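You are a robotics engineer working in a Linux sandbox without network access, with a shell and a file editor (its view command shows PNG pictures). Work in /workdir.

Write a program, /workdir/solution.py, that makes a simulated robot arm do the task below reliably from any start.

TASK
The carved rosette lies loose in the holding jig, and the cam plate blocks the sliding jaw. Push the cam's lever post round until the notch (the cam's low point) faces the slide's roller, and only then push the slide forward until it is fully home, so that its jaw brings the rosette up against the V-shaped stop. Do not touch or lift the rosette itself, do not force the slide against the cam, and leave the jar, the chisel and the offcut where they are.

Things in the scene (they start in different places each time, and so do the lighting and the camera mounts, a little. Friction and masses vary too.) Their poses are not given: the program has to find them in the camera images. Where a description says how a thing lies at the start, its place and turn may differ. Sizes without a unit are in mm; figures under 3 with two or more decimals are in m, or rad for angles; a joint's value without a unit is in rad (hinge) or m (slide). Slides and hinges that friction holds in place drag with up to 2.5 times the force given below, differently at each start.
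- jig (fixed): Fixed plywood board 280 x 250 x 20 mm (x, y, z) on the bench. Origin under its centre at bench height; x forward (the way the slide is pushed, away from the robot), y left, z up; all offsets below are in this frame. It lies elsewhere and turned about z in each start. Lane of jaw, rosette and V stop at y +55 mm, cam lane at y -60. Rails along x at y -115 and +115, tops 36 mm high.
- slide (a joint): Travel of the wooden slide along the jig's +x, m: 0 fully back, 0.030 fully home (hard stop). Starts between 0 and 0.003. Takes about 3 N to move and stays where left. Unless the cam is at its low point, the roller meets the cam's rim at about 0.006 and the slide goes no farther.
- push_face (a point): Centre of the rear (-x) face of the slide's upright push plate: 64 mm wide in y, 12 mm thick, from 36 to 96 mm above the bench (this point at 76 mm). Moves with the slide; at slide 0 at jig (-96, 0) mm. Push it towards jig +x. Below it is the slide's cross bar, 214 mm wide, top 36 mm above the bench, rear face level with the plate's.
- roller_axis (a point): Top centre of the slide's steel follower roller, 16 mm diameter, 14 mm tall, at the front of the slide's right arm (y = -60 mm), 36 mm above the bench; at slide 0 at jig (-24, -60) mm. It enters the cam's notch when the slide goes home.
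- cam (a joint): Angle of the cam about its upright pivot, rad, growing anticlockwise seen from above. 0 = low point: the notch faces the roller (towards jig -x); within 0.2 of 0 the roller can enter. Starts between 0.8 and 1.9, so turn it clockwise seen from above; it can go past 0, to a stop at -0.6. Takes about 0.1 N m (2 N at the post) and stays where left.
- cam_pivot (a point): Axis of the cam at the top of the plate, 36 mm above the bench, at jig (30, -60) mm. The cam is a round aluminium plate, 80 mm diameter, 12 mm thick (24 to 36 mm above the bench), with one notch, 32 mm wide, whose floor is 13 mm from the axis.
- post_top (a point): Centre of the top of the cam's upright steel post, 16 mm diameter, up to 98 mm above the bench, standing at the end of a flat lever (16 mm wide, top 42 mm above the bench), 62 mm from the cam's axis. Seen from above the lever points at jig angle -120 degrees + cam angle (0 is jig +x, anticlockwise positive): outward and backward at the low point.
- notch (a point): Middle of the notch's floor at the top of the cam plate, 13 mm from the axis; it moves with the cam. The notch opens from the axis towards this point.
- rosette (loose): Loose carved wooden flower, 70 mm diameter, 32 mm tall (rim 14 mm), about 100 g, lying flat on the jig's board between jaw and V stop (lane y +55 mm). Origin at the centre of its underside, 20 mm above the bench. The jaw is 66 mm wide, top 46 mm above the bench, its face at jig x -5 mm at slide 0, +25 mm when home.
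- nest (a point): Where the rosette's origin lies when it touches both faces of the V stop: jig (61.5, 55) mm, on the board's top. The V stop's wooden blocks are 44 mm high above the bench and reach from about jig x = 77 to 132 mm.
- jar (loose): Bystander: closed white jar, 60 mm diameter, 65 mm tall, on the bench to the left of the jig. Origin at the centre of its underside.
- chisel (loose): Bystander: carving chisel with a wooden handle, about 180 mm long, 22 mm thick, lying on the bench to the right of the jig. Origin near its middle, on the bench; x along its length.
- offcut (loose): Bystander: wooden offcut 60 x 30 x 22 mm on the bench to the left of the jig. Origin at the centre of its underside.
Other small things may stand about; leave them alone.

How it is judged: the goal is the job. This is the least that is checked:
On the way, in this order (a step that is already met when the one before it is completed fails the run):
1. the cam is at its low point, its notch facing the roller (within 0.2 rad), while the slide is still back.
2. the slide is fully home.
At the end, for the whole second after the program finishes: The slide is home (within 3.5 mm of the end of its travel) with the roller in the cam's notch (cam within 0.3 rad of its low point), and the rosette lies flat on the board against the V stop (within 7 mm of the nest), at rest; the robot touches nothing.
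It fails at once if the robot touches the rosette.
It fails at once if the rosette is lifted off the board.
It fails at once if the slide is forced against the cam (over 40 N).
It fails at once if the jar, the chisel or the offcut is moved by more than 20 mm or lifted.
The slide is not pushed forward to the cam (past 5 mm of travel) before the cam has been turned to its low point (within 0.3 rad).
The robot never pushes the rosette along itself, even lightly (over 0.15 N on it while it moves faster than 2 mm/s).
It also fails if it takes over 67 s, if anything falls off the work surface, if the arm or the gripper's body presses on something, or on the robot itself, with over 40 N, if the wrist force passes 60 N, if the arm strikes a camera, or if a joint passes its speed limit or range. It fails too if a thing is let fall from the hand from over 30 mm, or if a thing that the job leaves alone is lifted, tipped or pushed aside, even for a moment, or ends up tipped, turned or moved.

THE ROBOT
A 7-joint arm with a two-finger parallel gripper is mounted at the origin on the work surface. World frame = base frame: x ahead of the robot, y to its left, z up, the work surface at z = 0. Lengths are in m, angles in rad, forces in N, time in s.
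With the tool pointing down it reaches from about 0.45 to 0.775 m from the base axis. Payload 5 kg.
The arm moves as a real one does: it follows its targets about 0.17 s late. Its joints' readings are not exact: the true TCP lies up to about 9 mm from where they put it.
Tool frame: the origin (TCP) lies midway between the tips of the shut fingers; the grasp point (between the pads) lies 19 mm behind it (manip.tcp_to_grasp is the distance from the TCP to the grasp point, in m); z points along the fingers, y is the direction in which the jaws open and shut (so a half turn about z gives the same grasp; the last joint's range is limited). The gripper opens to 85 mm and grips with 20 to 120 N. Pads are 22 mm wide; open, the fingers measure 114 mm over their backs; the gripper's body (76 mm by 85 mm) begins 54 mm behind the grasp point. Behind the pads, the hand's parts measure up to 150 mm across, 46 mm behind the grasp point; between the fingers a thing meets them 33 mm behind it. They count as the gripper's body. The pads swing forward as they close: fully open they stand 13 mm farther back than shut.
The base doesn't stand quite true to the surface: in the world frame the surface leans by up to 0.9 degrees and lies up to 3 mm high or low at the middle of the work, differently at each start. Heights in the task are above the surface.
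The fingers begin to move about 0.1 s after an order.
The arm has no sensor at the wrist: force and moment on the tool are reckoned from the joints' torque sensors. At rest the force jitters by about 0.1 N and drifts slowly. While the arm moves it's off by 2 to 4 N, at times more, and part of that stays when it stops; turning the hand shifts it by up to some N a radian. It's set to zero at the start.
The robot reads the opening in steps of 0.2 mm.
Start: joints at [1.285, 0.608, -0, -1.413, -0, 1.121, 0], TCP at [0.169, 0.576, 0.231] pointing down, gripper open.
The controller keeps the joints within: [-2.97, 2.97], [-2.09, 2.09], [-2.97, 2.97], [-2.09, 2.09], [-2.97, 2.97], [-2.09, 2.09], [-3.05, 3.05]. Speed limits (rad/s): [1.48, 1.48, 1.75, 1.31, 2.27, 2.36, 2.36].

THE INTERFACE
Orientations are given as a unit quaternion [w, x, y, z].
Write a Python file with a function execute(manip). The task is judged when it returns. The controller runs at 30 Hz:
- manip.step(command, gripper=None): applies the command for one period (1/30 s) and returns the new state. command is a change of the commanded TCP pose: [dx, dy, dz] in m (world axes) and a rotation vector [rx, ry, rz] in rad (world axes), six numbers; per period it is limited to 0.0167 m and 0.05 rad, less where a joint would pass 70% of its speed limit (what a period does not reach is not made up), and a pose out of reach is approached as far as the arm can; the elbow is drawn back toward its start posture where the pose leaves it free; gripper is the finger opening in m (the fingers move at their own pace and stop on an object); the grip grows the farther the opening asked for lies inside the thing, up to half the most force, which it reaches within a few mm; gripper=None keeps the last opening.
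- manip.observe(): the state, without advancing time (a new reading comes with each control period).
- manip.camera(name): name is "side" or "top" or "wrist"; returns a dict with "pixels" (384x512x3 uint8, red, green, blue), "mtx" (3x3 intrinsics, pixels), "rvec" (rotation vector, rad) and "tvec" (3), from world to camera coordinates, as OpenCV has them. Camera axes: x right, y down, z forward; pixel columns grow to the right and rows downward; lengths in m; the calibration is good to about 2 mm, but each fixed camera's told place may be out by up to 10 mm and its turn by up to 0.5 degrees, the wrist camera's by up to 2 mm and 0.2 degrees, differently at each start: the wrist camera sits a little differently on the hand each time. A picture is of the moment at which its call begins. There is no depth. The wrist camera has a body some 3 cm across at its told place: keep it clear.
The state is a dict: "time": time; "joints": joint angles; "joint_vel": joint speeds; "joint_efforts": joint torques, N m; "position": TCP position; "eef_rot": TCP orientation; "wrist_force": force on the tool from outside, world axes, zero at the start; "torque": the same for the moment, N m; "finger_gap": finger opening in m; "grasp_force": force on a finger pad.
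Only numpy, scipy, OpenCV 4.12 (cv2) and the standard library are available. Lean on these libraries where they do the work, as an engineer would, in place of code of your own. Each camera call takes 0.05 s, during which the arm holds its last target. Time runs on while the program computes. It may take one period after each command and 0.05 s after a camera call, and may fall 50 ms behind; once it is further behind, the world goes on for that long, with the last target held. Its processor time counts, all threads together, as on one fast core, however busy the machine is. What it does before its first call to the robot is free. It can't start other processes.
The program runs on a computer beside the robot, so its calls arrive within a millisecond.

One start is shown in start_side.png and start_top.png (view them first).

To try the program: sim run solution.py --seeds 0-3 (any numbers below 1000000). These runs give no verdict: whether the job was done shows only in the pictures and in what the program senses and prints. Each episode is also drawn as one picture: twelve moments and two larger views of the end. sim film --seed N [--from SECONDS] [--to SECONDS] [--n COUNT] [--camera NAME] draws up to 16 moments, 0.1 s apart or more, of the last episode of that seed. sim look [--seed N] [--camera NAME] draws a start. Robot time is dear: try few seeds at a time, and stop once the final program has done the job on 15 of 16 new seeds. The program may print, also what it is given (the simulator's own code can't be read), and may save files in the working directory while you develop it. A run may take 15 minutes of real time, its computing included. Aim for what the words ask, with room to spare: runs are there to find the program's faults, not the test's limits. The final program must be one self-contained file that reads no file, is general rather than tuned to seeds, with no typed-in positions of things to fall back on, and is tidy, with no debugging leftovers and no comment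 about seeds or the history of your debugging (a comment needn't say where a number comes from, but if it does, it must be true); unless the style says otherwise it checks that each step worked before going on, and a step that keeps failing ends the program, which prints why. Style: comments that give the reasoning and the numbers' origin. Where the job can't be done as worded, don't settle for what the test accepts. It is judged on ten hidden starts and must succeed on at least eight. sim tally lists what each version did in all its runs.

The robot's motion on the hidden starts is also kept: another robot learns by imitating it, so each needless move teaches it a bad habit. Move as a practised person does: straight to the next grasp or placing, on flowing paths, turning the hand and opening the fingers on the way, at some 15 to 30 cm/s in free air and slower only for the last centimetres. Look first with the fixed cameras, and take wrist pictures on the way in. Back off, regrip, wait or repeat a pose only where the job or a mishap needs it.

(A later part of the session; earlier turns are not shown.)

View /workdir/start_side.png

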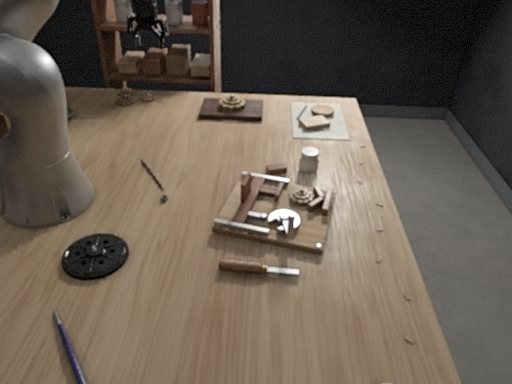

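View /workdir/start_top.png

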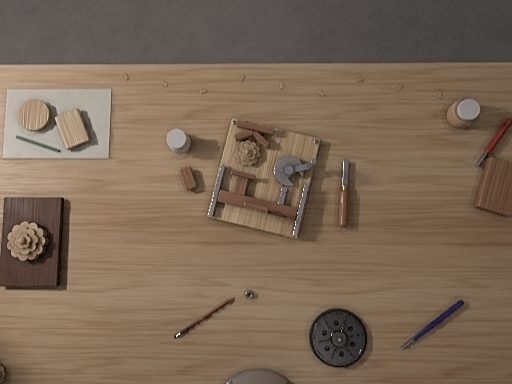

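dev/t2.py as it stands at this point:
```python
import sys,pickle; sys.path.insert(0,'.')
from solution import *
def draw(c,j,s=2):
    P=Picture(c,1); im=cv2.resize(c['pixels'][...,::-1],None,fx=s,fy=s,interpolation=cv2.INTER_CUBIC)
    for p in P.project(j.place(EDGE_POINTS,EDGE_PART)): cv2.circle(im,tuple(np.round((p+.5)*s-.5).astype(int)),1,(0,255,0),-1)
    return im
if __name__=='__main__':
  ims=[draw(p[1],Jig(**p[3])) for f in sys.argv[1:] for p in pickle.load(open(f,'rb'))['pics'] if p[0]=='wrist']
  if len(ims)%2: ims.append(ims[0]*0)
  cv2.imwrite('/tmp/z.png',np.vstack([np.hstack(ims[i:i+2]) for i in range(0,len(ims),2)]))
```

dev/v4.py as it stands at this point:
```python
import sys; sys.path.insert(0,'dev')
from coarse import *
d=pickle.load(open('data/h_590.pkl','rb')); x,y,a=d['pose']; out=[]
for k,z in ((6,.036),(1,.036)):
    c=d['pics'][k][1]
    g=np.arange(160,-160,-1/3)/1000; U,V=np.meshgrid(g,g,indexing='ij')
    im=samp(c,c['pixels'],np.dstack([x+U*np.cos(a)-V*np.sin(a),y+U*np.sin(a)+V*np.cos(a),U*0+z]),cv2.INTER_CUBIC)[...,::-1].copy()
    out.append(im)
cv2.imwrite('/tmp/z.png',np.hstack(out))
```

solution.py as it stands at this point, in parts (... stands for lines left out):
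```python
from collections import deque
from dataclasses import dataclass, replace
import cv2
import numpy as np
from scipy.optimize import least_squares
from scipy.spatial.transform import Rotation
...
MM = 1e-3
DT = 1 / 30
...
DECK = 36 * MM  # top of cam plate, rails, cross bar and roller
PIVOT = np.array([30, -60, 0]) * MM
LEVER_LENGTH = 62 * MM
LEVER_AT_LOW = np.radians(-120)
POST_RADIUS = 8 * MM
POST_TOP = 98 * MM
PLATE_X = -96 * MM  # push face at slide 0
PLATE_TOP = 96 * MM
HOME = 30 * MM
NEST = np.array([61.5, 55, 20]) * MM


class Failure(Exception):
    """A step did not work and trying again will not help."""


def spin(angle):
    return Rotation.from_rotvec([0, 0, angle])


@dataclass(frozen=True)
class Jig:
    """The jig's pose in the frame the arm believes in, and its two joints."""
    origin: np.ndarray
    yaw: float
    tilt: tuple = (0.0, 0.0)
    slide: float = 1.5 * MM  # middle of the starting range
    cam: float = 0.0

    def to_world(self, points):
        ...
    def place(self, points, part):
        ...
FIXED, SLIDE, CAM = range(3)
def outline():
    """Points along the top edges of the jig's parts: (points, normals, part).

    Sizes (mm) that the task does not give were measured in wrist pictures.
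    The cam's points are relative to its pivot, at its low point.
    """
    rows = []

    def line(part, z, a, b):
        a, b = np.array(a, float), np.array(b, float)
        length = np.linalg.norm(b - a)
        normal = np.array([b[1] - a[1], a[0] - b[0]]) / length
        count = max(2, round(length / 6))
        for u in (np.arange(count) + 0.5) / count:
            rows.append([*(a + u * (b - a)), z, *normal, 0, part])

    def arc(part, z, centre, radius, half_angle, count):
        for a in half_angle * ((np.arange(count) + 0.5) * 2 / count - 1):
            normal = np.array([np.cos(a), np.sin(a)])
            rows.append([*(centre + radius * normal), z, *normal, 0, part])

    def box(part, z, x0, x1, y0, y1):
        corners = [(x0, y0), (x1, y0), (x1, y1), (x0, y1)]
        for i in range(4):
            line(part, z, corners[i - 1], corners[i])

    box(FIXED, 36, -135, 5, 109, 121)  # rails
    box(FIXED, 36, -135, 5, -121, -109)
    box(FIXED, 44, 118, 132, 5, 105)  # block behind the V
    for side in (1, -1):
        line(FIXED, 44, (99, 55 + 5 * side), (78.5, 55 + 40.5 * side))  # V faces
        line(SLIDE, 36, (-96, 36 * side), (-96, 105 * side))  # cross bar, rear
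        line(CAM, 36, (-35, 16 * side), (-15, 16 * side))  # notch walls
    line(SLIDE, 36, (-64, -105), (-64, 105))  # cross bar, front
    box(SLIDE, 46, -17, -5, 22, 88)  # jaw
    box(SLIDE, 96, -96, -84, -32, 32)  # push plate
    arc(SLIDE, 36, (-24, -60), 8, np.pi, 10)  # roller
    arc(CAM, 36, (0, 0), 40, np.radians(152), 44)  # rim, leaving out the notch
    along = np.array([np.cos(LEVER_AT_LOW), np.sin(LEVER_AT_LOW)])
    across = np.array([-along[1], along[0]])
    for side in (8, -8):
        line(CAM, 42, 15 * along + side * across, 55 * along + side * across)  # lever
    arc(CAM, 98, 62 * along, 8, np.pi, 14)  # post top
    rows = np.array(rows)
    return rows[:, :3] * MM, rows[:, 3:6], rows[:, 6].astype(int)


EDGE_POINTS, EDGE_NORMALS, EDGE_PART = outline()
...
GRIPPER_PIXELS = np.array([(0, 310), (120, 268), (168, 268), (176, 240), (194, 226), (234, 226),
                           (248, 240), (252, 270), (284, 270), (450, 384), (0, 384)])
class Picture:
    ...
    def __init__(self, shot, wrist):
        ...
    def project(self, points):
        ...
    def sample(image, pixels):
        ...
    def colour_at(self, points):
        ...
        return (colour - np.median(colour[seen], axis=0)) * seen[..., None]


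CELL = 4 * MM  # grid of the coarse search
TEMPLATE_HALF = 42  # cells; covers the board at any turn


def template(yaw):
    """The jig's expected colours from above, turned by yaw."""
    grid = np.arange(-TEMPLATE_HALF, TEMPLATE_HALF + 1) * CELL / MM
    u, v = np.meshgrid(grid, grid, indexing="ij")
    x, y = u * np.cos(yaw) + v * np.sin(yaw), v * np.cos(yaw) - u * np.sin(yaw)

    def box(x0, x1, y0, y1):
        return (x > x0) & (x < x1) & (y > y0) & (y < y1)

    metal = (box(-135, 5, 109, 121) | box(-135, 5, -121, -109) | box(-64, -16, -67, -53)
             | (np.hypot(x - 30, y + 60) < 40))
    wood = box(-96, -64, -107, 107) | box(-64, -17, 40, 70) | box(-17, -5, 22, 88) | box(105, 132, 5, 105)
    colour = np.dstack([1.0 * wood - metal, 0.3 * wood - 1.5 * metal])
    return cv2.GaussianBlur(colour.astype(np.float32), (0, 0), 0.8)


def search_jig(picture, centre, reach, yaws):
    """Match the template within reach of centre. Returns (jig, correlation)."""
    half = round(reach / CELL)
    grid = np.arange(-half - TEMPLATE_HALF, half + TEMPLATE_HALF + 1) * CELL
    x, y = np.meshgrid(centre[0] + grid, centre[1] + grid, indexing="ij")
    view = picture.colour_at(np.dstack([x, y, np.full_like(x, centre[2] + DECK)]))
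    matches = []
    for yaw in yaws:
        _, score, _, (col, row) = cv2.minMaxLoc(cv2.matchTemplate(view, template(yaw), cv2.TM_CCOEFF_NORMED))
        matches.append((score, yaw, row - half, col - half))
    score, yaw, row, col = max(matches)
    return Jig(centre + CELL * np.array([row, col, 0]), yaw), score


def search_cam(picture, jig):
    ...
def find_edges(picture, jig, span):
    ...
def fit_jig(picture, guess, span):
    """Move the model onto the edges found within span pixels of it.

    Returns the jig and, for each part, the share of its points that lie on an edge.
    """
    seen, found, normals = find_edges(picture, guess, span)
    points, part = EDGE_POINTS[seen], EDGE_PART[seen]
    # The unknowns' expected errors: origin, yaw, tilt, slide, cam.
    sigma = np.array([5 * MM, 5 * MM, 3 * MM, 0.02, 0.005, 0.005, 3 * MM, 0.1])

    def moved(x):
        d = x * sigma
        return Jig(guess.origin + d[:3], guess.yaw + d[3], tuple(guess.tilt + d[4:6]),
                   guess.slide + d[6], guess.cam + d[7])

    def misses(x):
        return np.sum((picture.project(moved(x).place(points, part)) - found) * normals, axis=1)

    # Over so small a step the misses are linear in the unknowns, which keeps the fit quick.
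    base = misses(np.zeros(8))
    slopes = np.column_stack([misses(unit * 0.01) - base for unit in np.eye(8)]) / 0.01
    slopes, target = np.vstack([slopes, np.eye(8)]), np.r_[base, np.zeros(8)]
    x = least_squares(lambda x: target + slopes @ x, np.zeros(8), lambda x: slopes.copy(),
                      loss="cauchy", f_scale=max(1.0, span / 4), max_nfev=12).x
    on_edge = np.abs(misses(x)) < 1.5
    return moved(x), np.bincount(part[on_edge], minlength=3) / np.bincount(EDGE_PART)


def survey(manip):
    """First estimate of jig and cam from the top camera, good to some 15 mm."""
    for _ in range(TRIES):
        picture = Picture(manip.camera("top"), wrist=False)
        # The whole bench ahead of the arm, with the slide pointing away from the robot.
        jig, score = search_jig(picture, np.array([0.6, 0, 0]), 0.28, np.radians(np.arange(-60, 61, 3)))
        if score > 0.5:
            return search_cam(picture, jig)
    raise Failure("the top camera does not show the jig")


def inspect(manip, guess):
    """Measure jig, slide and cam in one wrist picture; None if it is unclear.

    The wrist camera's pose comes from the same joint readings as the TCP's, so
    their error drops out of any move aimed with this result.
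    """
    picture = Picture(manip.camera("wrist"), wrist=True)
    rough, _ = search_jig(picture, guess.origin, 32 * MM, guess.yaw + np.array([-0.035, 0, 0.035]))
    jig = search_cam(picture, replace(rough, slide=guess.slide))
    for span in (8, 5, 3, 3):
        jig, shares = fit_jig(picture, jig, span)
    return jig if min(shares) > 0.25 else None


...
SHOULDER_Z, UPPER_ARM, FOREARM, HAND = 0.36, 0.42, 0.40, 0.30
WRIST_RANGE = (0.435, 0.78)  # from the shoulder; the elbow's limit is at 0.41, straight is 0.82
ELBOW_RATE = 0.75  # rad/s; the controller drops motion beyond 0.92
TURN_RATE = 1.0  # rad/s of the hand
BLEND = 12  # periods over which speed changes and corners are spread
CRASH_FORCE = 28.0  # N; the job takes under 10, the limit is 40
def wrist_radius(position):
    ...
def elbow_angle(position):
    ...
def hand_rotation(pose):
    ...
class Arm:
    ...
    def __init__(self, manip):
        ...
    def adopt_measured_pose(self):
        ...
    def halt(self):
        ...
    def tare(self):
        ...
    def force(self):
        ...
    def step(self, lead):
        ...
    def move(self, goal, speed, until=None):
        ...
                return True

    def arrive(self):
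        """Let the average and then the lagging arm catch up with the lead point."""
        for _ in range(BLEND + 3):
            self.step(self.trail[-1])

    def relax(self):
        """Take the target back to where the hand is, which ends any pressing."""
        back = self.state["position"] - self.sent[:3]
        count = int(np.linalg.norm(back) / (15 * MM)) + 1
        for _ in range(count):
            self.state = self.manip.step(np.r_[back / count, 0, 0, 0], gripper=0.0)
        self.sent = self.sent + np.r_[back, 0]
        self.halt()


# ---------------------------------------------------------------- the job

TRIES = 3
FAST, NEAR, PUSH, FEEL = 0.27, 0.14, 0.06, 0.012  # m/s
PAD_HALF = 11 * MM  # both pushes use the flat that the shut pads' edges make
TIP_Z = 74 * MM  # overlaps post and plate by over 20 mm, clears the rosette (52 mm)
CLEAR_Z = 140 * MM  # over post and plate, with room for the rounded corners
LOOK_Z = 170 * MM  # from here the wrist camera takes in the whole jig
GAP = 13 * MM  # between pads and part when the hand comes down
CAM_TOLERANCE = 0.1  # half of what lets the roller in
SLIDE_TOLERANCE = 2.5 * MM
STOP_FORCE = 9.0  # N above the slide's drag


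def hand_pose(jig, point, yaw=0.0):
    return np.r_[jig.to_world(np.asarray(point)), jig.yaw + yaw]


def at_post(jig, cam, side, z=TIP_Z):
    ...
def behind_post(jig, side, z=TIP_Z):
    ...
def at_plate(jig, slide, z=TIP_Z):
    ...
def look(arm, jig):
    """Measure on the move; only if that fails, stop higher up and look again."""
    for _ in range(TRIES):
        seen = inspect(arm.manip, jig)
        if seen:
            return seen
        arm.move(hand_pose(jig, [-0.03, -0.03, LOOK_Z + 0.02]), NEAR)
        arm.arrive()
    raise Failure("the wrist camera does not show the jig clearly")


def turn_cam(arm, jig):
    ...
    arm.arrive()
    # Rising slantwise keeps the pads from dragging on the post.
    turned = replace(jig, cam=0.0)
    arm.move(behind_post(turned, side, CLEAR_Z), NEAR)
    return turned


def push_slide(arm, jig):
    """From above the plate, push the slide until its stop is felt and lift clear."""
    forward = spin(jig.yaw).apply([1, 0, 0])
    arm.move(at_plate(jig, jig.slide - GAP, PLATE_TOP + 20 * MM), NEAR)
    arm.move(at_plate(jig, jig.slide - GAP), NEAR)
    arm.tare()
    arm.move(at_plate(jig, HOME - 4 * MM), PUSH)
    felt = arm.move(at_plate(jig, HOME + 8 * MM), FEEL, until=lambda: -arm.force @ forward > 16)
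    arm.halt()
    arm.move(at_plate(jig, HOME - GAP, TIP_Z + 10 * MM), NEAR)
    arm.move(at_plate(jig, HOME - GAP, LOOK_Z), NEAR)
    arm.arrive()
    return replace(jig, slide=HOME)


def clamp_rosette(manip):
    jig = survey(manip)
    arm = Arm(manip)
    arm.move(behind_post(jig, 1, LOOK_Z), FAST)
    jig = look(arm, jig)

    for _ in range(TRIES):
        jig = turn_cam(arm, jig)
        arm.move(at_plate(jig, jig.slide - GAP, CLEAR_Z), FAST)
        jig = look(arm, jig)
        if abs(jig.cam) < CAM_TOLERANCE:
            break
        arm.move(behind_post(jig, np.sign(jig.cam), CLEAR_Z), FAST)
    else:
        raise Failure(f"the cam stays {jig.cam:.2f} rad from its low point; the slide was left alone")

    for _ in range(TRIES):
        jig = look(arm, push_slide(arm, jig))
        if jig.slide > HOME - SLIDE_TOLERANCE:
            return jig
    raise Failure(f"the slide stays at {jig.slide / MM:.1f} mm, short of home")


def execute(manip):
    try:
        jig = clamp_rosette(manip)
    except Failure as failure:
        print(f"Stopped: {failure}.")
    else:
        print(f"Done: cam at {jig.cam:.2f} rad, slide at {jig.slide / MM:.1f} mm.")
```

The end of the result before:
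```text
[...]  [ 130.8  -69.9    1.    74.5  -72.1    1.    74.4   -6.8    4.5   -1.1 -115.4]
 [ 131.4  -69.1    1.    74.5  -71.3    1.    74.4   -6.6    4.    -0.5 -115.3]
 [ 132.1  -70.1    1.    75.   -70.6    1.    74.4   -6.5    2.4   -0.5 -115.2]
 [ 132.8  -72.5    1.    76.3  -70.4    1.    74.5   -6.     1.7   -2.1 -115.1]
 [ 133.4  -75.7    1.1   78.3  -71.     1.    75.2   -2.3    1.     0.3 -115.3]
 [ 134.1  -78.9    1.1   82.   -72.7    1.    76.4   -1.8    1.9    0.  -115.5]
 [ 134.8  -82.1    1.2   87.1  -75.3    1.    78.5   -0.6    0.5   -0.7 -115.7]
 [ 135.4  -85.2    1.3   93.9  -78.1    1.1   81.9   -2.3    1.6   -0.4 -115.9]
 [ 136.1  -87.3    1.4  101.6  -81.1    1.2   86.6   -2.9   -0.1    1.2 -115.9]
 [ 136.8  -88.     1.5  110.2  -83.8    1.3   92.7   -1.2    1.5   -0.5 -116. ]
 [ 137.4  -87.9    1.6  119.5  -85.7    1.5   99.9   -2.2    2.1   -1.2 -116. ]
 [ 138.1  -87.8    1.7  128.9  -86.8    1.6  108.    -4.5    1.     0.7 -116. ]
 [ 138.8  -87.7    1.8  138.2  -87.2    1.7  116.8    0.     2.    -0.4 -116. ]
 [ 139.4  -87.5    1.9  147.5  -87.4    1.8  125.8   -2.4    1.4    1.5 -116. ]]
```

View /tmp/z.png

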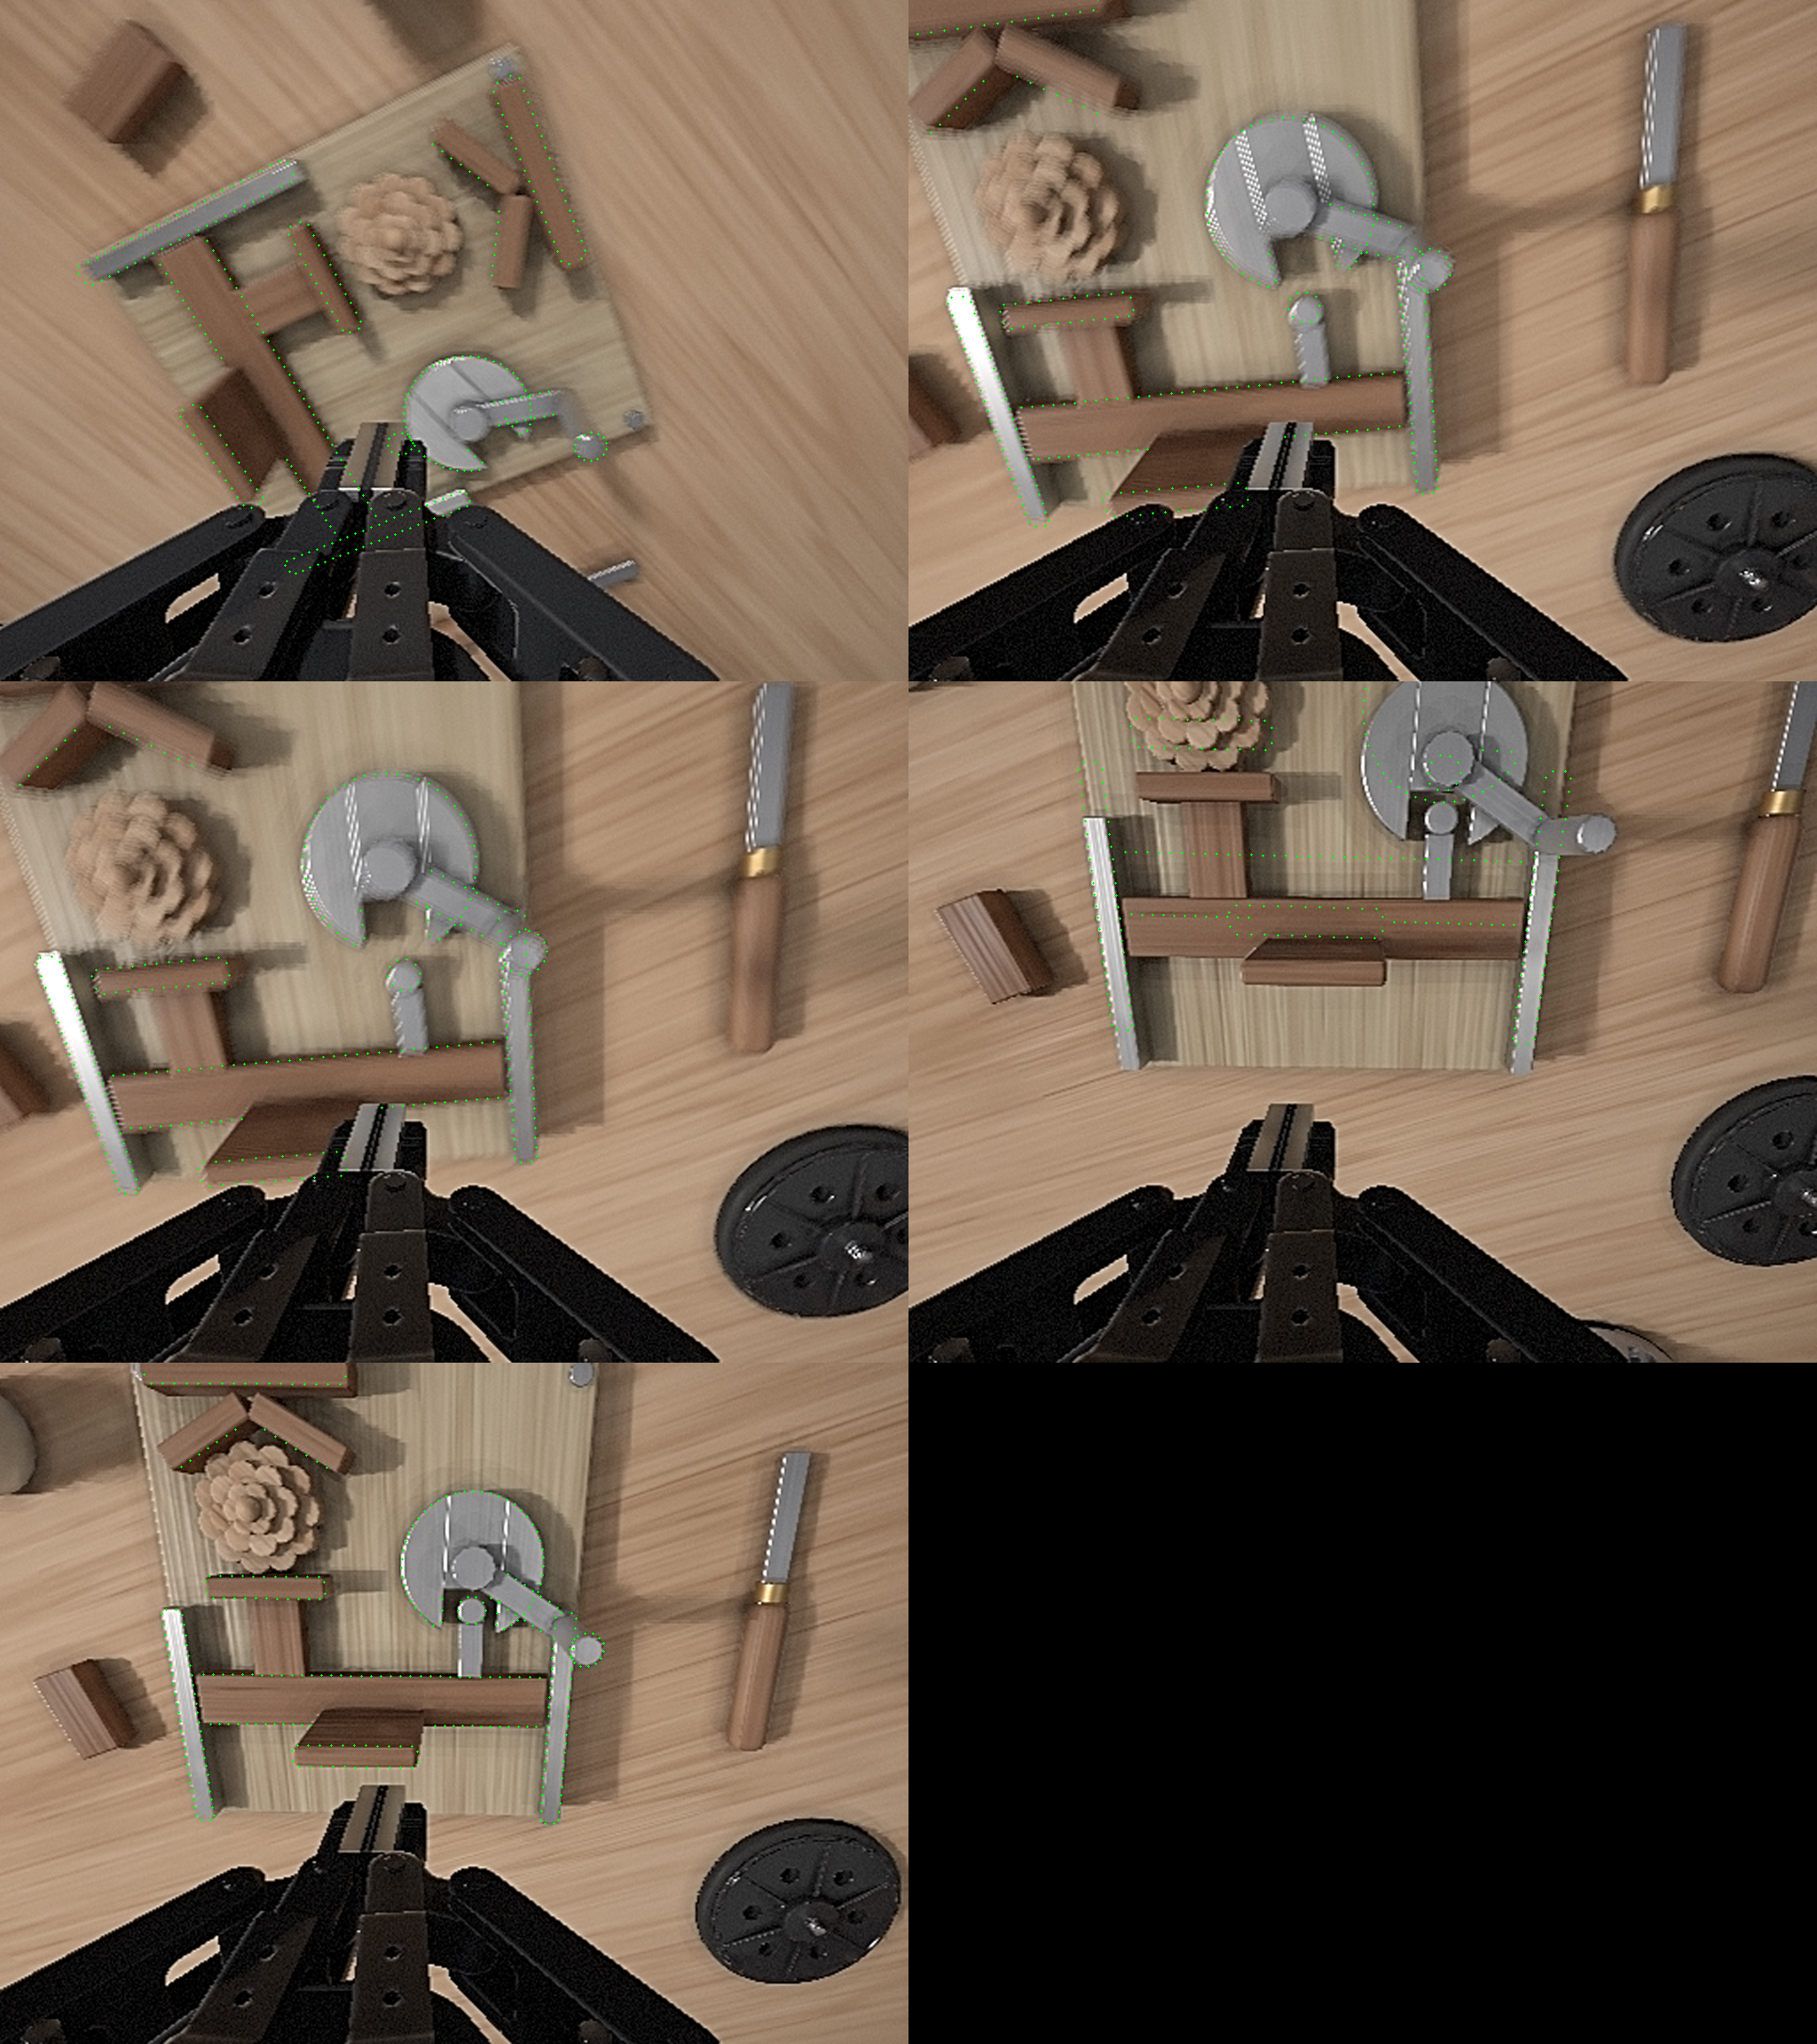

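```bash
cd /workdir; cat > dev/t3.py <<'E'
import sys,pickle,glob; sys.path.insert(0,'.')
from solution import *
np.set_printoptions(precision=1,suppress=True,linewidth=170)
items=[]
for f in sorted(glob.glob('data/h_*')):
    d=pickle.load(open(f,'rb')); x,y,a=d['pose']
    for k in (0,1,2,3,6): items.append((d['pics'][k][1],Jig(np.array([x,y,0]),a)))
p=pickle.load(open('data/r_508_20_184.pkl','rb'))['pics'][-1]; items.append((p[1],Jig(**p[3])))
res={}
for c,g in items:
    P=Picture(c,1); j=g
    if g.slide<.01: j,_=search_jig(P,g.origin,.032,g.yaw+np.array([-.035,0,.035])); j=search_cam(P,j)
    for s in (8,5,3,3): j,_=fit_jig(P,j,s)
    seen,found,n=find_edges(P,j,4)
    px=P.project(j.place(EDGE_POINTS,EDGE_PART))[seen]; out=P.project(j.place(EDGE_POINTS+EDGE_NORMALS*MM,EDGE_PART))[seen]-px
    e=np.sum((found-px)*n,1)/np.sum(out*n,1)
    for i,v in zip(seen,e):
        N=EDGE_NORMALS[i]; key=(EDGE_PART[i],round(EDGE_POINTS[i,2]*1e3),round(N[0],2),round(N[1],2),round(float(EDGE_POINTS[i]@N*1e3)))
        res.setdefault(key,{}).setdefault(id(c),[]).append(v)
for k,v in res.items():
    if sum(map(len,v.values()))>14: print(tuple(map(float,k)),np.array([np.median(v.get(id(c),[np.nan])) for c,_ in items]))
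E
python3 dev/t3.py
```

```text
(0.0, 36.0, -1.0, 0.0, 135.0) [ 0.3 -0.9  0.   nan -0.3  0.6  0.   0.3  nan -0.3 -0.3]
(0.0, 36.0, 0.0, -1.0, -109.0) [ 0.   0.5  0.  -0.5  0.   0.   0.   0.  -0.2  0.   0. ]
(0.0, 36.0, 1.0, 0.0, 5.0) [ 0.   0.  -0.3  0.3 -0.4  0.2  0.3  0.3  0.  -0.4  0. ]
(0.0, 36.0, 0.0, 1.0, 121.0) [ 0.   0.5  0.   0.   0.   0.   0.   0.  -0.4  0.   0. ]
(0.0, 36.0, 0.0, -1.0, 121.0) [0.7 0.7 nan nan 0.5 0.4 0.  nan nan 0.  0. ]
(0.0, 36.0, 0.0, 1.0, -109.0) [0.7 0.7 nan nan 0.  0.  0.7 nan nan 0.  0.5]
(0.0, 44.0, -1.0, 0.0, -118.0) [ 1.8  0.9  1.8  0.9  nan -0.5  2.8  1.9  1.5  nan  0.8]
(0.0, 44.0, 0.0, -1.0, -5.0) [3.1 1.5 0.  0.9 nan 1.8 1.1 0.5 0.5 nan 0.9]
(0.0, 44.0, 1.0, 0.0, 132.0) [ 0.   0.   0.4  0.   nan -0.5 -0.4  0.5  0.   nan  nan]
(0.0, 44.0, 0.87, 0.5, 116.0) [ 0.9  0.9  0.   0.9  0.3 -2.3 -1.4  0.  -0.9  0.   0.8]
(1.0, 36.0, 1.0, 0.0, -96.0) [0.  0.6 0.  0.  0.5 0.6 0.3 0.3 0.  0.5 0. ]
(2.0, 36.0, 0.0, -1.0, -16.0) [ 0.6  0.6 -0.6 -0.3  0.  -0.6  0.6  nan -0.6  0.   0.5]
(0.0, 44.0, -0.87, 0.5, -61.0) [-0.5  0.5 -0.5 -1.   1.3 -2.6  3.6  0.  -0.5  2.5 -0.4]
(1.0, 36.0, -1.0, 0.0, 96.0) [ 3.1  nan  0.3  0.  -0.5 -0.7  nan  0.   0.  -0.5  0. ]
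(2.0, 36.0, 0.0, -1.0, 16.0) [-2.8  0.  -0.6 -0.6 -1.2 -1.7  0.   0.  -0.6 -1.2 -0.5]
(1.0, 36.0, 1.0, 0.0, -64.0) [ 0.6  0.   0.   0.   0.  -0.6 -0.6  0.   0.  -0.5  2.2]
(1.0, 46.0, -1.0, 0.0, 17.0) [ 1.1  0.  -0.6 -0.6  0.  -1.6 -3.2 -3.3 -3.4 -3.1  0.5]
(1.0, 46.0, 0.0, -1.0, -22.0) [-1.2  0.3 -1.5 -1.5 -0.9  0.   0.   0.3  1.   2.2 -1.5]
(1.0, 46.0, 1.0, 0.0, -5.0) [ 1.5 -0.5 -0.6 -0.6 -0.8  0.   0.   0.   0.  -0.8  1.4]
(1.0, 46.0, 0.0, 1.0, 88.0) [ 0.5 -0.5  0.5  0.4 -0.2  0.3 -0.7  0.2 -0.2 -0.2 -0.5]
(1.0, 96.0, -1.0, 0.0, 96.0) [ 0.  -1.  -1.1 -0.9 -1.3 -2.1 -1.6 -1.1 -1.2 -1.3  0. ]
(1.0, 96.0, 1.0, 0.0, -84.0) [-1.  -1.  -1.1 -0.6 -1.3 -0.5 -1.  -2.2 -1.7 -1.7 -0.5]
(1.0, 96.0, 0.0, 1.0, 32.0) [-2.3 -1.4 -1.5 -1.3  nan -0.3 -2.   0.  -1.1  nan -1.1]
(2.0, 42.0, -0.87, 0.5, -8.0) [ 0.6 -0.6 -1.1 -1.1  0.  -1.3 -1.2 -1.2 -1.1  0.8  0. ]
(2.0, 42.0, -0.87, 0.5, 8.0) [-0.6  0.   0.   0.   0.   0.   0.6  0.6  0.   0.  -0.5]
```

```bash
cd /workdir; python3 - <<'E'
v=open('solution.py').read()
def rep(a,b):
    global v
    assert v.count(a)==1,a
    v=v.replace(a,b)
rep('box(FIXED, 44, 118, 132','box(FIXED, 44, 116, 132')
rep('def template(yaw):','def template(yaw, slide):')
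rep('''    def box(x0, x1, y0, y1):
        return (x > x0) & (x < x1) & (y > y0) & (y < y1)

    metal = (box(-135, 5, 109, 121) | box(-135, 5, -121, -109) | box(-64, -16, -67, -53)
             | (np.hypot(x - 30, y + 60) < 40))
    wood = box(-96, -64, -107, 107) | box(-64, -17, 40, 70) | box(-17, -5, 22, 88) | box(105, 132, 5, 105)
''','''    def box(x0, x1, y0, y1, travel=0.0):
        return (x - travel / MM > x0) & (x - travel / MM < x1) & (y > y0) & (y < y1)

    metal = (box(-135, 5, 109, 121) | box(-135, 5, -121, -109)  # rails
             | box(-64, -16, -67, -53, slide) | (np.hypot(x - 30, y + 60) < 40))  # roller's arm, cam
    wood = (box(-96, -64, -107, 107, slide) | box(-64, -17, 40, 70, slide)  # cross bar, jaw's arm
            | box(-17, -5, 22, 88, slide) | box(105, 132, 5, 105))  # jaw, V stop
''')
rep('def search_jig(picture, centre, reach, yaws):','def search_jig(picture, centre, reach, yaws, slide):')
rep('''        _, score, _, (col, row) = cv2.minMaxLoc(cv2.matchTemplate(view, template(yaw), cv2.TM_CCOEFF_NORMED))
''','''        scores = cv2.matchTemplate(view, template(yaw, slide), cv2.TM_CCOEFF_NORMED)
        _, score, _, (col, row) = cv2.minMaxLoc(scores)
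''')
rep('np.array([row, col, 0]), yaw), score','np.array([row, col, 0]), yaw, slide), score')
rep('''    tilt: tuple = (0.0, 0.0)
    slide: float = 1.5 * MM  # middle of the starting range
    cam: float = 0.0
''','''    slide: float
    cam: float = 0.0
    tilt: tuple = (0.0, 0.0)
''')
rep('''guess.yaw + d[3], tuple(guess.tilt + d[4:6]),
                   guess.slide + d[6], guess.cam + d[7])''','''guess.yaw + d[3], guess.slide + d[4], guess.cam + d[5], tuple(d[6:]))''')
rep('''origin, yaw, tilt, slide, cam.
    sigma = np.array([5 * MM, 5 * MM, 3 * MM, 0.02, 0.005, 0.005, 3 * MM, 0.1])''','''origin, yaw, slide and cam from the guess, tilt from level.
    sigma = np.array([5 * MM, 5 * MM, 3 * MM, 0.02, 3 * MM, 0.1, 0.005, 0.005])''')
rep('''        jig, score = search_jig(picture, np.array([0.6, 0, 0]), 0.28, np.radians(np.arange(-60, 61, 3)))
''','''        jig, score = search_jig(picture, np.array([0.6, 0, 0]), 0.28,
                                np.radians(np.arange(-60, 61, 3)), SLIDE_START)
''')
rep("HOME = 30 * MM\nNEST = np.array([61.5, 55, 20]) * MM\n","SLIDE_START = 1.5 * MM  # middle of its starting range\nHOME = 30 * MM\n")
rep('''    rough, _ = search_jig(picture, guess.origin, 32 * MM, guess.yaw + np.array([-0.035, 0, 0.035]))
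    jig = search_cam(picture, replace(rough, slide=guess.slide))
''','''    yaws = guess.yaw + np.array([-0.035, 0, 0.035])
    jig, _ = search_jig(picture, guess.origin, 36 * MM, yaws, guess.slide)
    jig = search_cam(picture, jig)
''')
rep('''    def relax(self):
        """Take the target back to where the hand is, which ends any pressing."""
        back = self.state["position"] - self.sent[:3]
''','''    def relax(self):
        """Take the target back to just short of where the hand is, which ends any pressing."""
        back = self.state["position"] - self.sent[:3]
        back *= 1 + 1.5 * MM / max(np.linalg.norm(back), MM)
''')
i=v.index('def push_slide'); j=v.index('def execute')
v=v[:i]+'''def push_slide(arm, jig):
    """From above the plate, push the slide until it stops, and rise to see the whole jig.

    Returns the jig with the slide's travel reckoned from where the hand got to.
    """
    forward = spin(jig.yaw).apply([1, 0, 0])

    def stopped():
        # A jump over the recent level, so neither drag nor drift sets it off.
        return (np.median(arm.forces, axis=0) - arm.forces[-1]) @ forward > STOP_FORCE

    arm.move(at_plate(jig, jig.slide - GAP, PLATE_TOP + 20 * MM), NEAR)
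    arm.move(at_plate(jig, jig.slide - GAP), NEAR)
    arm.tare()
    arm.move(at_plate(jig, HOME - 4 * MM), PUSH)
    arm.move(at_plate(jig, HOME + 12 * MM), FEEL, until=stopped)
    beyond = (arm.state["position"] - at_plate(jig, HOME)[:3]) @ forward
    pushed = replace(jig, slide=HOME + min(0, beyond))
    arm.relax()
    arm.move(at_plate(jig, pushed.slide - GAP, CLEAR_Z - 10 * MM), NEAR)
    arm.move(hand_pose(jig, OVERVIEW), NEAR)
    arm.arrive()
    return pushed


def clamp_rosette(manip):
    jig = survey(manip)
    arm = Arm(manip)

    # The aiming picture is taken as the hand slows into its descent: at full
    # speed, motion blur shifts the jig by up to 5 mm.
    arm.move(behind_post(jig, 1, LOOK_Z), FAST)
    arm.move(behind_post(jig, 1, LOOK_Z - 60 * MM), NEAR)
    jig = look(arm, jig)

    for _ in range(TRIES):
        jig = turn_cam(arm, jig)
        arm.move(at_plate(jig, jig.slide - GAP, CLEAR_Z), HOP)
        # Taken in passing, this picture is trusted for the cam's angle but not for the jig's place.
        jig = replace(jig, cam=look(arm, jig).cam)
        if abs(jig.cam) < CAM_TOLERANCE:
            break
        arm.move(hand_pose(jig, OVERVIEW), NEAR)
        arm.arrive()
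        jig = look(arm, jig)
        arm.move(behind_post(jig, np.sign(jig.cam), CLEAR_Z), HOP)
    else:
        raise Failure(f"the cam stays {jig.cam:.2f} rad from its low point; the slide was left alone")

    # With the slide home, jaw and V leave the rosette under 2 mm of play.
    for _ in range(TRIES):
        jig = look(arm, push_slide(arm, jig))
        if jig.slide > HOME - SLIDE_TOLERANCE:
            return jig
        if abs(jig.cam) > 2 * CAM_TOLERANCE:
            raise Failure("the cam has left its low point and blocks the slide")
        arm.move(at_plate(jig, jig.slide - GAP, CLEAR_Z), NEAR)
    raise Failure(f"the slide stays at {jig.slide / MM:.1f} mm, short of home")


'''+v[j:]
rep('hand_pose(jig, [-0.03, -0.03, LOOK_Z + 0.02])','hand_pose(jig, OVERVIEW)')
rep('FAST, NEAR, PUSH, FEEL = 0.27, 0.14, 0.06, 0.012','FAST, HOP, NEAR, PUSH, FEEL = 0.28, 0.22, 0.15, 0.06, 0.008')
rep('LOOK_Z = 170 * MM  # from here the wrist camera takes in the whole jig','LOOK_Z = 190 * MM  # from here the wrist camera takes in most of the jig\nOVERVIEW = np.array([-45, 0, 180]) * MM  # TCP in the jig\'s frame for a view of all its parts')
rep('STOP_FORCE = 9.0','STOP_FORCE = 7.0')
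open('solution.py','w').write(v)
E
cat > dev/sum.py <<'E'
import sys,pickle,numpy as np,glob,os
sys.path.insert(0,'.'); sys.path.insert(0,'dev')
from solution import *
np.set_printoptions(precision=1,suppress=True,linewidth=170)
ims=[]
for f in sys.argv[1:]:
    d=pickle.load(open(f,'rb')); L=d['log']; j=Jig(**d['pics'][1][3]); Rm=spin(j.yaw).as_matrix()
    P=(L[:,4:7]-j.origin)@Rm*1e3; F=L[:,7:10]@Rm
    m=np.flatnonzero((P[:,2]<82)&(P[:,0]<-50)); k=m[np.argmin(F[m,0])]
    exp=((at_plate(j,HOME)[:3]-j.origin)@Rm)[0]*1e3
    v=np.linalg.norm(np.diff(P,axis=0),axis=1)/np.diff(L[:,0])
    print(f[5:],'stop beyond exp %.1f'%(P[m,0].max()-exp),'Fx',F[k-9:k+5,0],'v %.0f'%v[k-6],'q4 %.0f'%np.degrees(L[:,13].min()),'track',np.linalg.norm(L[-1,1:4]-L[-1,4:7]).round(4))
    c=d['pics'][-1][1]; jj=Jig(**d['pics'][-1][3]); pic=Picture(c,1)
    g=np.arange(145,-145,-.7)*MM; U,V=np.meshgrid(g,g,indexing='ij')
    im=pic.sample(c['pixels'],pic.project(jj.to_world(np.dstack([U,V,U*0+.032]))))[...,::-1].copy()
    cv2.circle(im,(round((145-55)/.7),round((145-61.5)/.7)),50,(0,255,0),1); cv2.putText(im,f[7:-4],(5,405),0,.5,(255,255,255)); ims.append(im)
while len(ims)%4: ims.append(ims[0]*0)
cv2.imwrite('/tmp/z.png',np.vstack([np.hstack(ims[i:i+4]) for i in range(0,len(ims),4)]))
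E
mkdir -p data/old; mv data/r_* data/old; cat solution.py dev/tail.py > dev/logged.py; sim run dev/logged.py --seeds 8-11;  python3 dev/sum.py data/r_*
```

View /tmp/z.png

```text
seed 8: ran (12.31 s, 0.11 s of it while the program computed)
  peaks (forces smoothed over 0.04 s; joint_speed as a share of its limit): {'wrist_N': 22.43, 'joint_speed': 0.44}
  printed:
    top [536. 120.   0.] yaw 0.209 tilt [0. 0.] slide 1.5 cam 1.800
    t=3.04 [532.  118.5  -6. ] yaw 0.200 tilt [-2.  9.] slide 0.7 cam 1.814 [0.42 0.77 0.49] True
    t=7.53 [529.4 120.6  -5. ] yaw 0.204 tilt [-5. 11.] slide 1.1 cam 0.024 [0.68 0.62 0.86] True
    t=11.01 [530.7 119.3  -5. ] yaw 0.205 tilt [-8. 10.] slide 30.9 cam 0.021 [0.67 0.69 0.94] True
    Done: cam at 0.02 rad, slide at 30.9 mm.
    /workdir/data/r_536_120_180.pkl
seed 9: stopped at 4.38 s: the force at the wrist passed 60 N (4.38 s, 0.12 s of it while the program computed)
  peaks (forces smoothed over 0.04 s; joint_speed as a share of its limit): {'wrist_N': 60.06, 'joint_speed': 0.54}
  printed:
    top [612.  64.   0.] yaw 0.209 tilt [0. 0.] slide 1.5 cam 1.040
    t=3.52 [600.   50.8  -5.1] yaw 0.195 tilt [-3. 10.] slide 2.5 cam 0.606 [0.43 0.5  0.37] True
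seed 10: ran (12.75 s, 0.12 s of it while the program computed)
  peaks (forces smoothed over 0.04 s; joint_speed as a share of its limit): {'wrist_N': 17.42, 'joint_speed': 0.55}
  printed:
    top [ 600. -100.    0.] yaw -0.262 tilt [0. 0.] slide 1.5 cam 1.000
    t=3.98 [ 588.6 -104.2   -6.9] yaw -0.248 tilt [13. 11.] slide 1.9 cam 1.047 [0.42 0.5  0.67] True
    t=7.67 [ 589.1 -102.4   -6.6] yaw -0.242 tilt [12. 20.] slide 2.8 cam -0.021 [0.69 0.69 0.86] True
    t=11.45 [ 589.5 -103.6   -5.8] yaw -0.242 tilt [ 5. 17.] slide 30.2 cam -0.026 [0.69 0.78 0.88] True
    Done: cam at -0.03 rad, slide at 30.2 mm.
    /workdir/data/r_600_-100_100.pkl
seed 11: ran (18.91 s, 0.11 s of it while the program computed)
  peaks (forces smoothed over 0.04 s; joint_speed as a share of its limit): {'wrist_N': 15.21, 'joint_speed': 0.43}
  printed:
    top [504.  24.   0.] yaw -0.314 tilt [0. 0.] slide 1.5 cam 1.840
    t=3.31 [510.6  13.8 -11.6] yaw -0.332 tilt [0. 2.] slide 1.0 cam 0.553 [0.53 0.83 0.38] True
    t=7.16 [506.1  19.5  -9.1] yaw -0.321 tilt [-9.  4.] slide 3.1 cam 1.874 [0.65 0.52 0.63] True
    t=8.28 [508.5  15.8  -9. ] yaw -0.326 tilt [-11.   5.] slide 1.2 cam 1.882 [0.73 0.63 0.82] True
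    t=13.99 [506.6  19.1  -9.1] yaw -0.324 tilt [-8.  4.] slide 2.6 cam 0.033 [0.64 0.49 0.54] True
    t=17.61 [508.5  16.   -9. ] yaw -0.325 tilt [-11.   2.] slide 30.1 cam 0.024 [0.71 0.82 0.87] True
    Done: cam at 0.02 rad, slide at 30.1 mm.
    /workdir/data/r_504_24_184.pkl
seed 8 drawn, picture: /workdir/pics/film_21_8.png
seed 9 drawn, picture: /workdir/pics/film_21_9.png
seed 10 drawn, picture: /workdir/pics/film_21_10.png
seed 11 drawn, picture: /workdir/pics/film_21_11.png
4 run
r_504_24_184.pkl stop beyond exp -1.4 Fx [ -5.7  -5.9  -6.1  -6.6  -6.3  -5.6  -8.7 -11.1 -13.5 -16.1 -13.4  -6.6  -1.5  -0.9] v 8 q4 -116 track 0.0021
r_536_120_180.pkl stop beyond exp 0.7 Fx [ -7.6  -7.2  -8.4  -8.8  -9.4  -9.3 -10.9 -13.3 -16.3 -19.3 -15.6  -8.2  -1.8  -1. ] v 8 q4 -116 track 0.0021
r_600_-100_100.pkl stop beyond exp 3.1 Fx [ -4.3  -4.4  -5.3  -5.6  -5.9  -5.3  -6.5  -9.7 -12.3 -14.6 -12.7  -5.4  -1.1   0.1] v 8 q4 -110 track 0.0021
```

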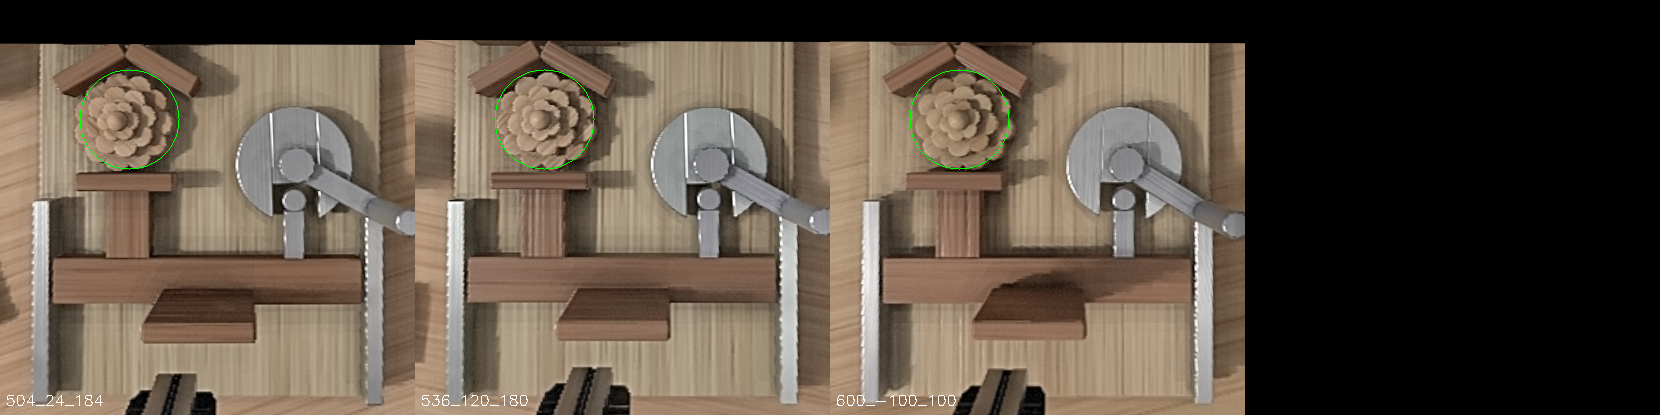

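```bash
cd /workdir; cat > dev/t4.py <<'E'
import sys,pickle,glob; sys.path.insert(0,'.'); sys.path.insert(0,'dev')
from t2 import *
ims=[]
for f in sorted(glob.glob('data/r_*')):
    p=pickle.load(open(f,'rb'))['pics'][1]; im=draw(p[1],Jig(**p[3])); cv2.polylines(im,[GRIPPER_PIXELS*2],1,(0,0,255)); ims.append(im)
    if '504' in f: P=Picture(p[1],1); g=cv2.resize(cv2.applyColorMap(np.clip((P.colour[...,1]+.1)/.5*255,0,255).astype(np.uint8),cv2.COLORMAP_TURBO),None,fx=2,fy=2); ims.append(g)
cv2.imwrite('/tmp/z.png',np.vstack([np.hstack(ims[i:i+2]) for i in (0,2)]))
E
python3 dev/t4.py; sim film --seed 9 --from 3.2 --to 4.4 --n 8 --camera wrist
```

View /tmp/z.png

```text
picture: /workdir/pics/part_0_9.png
```

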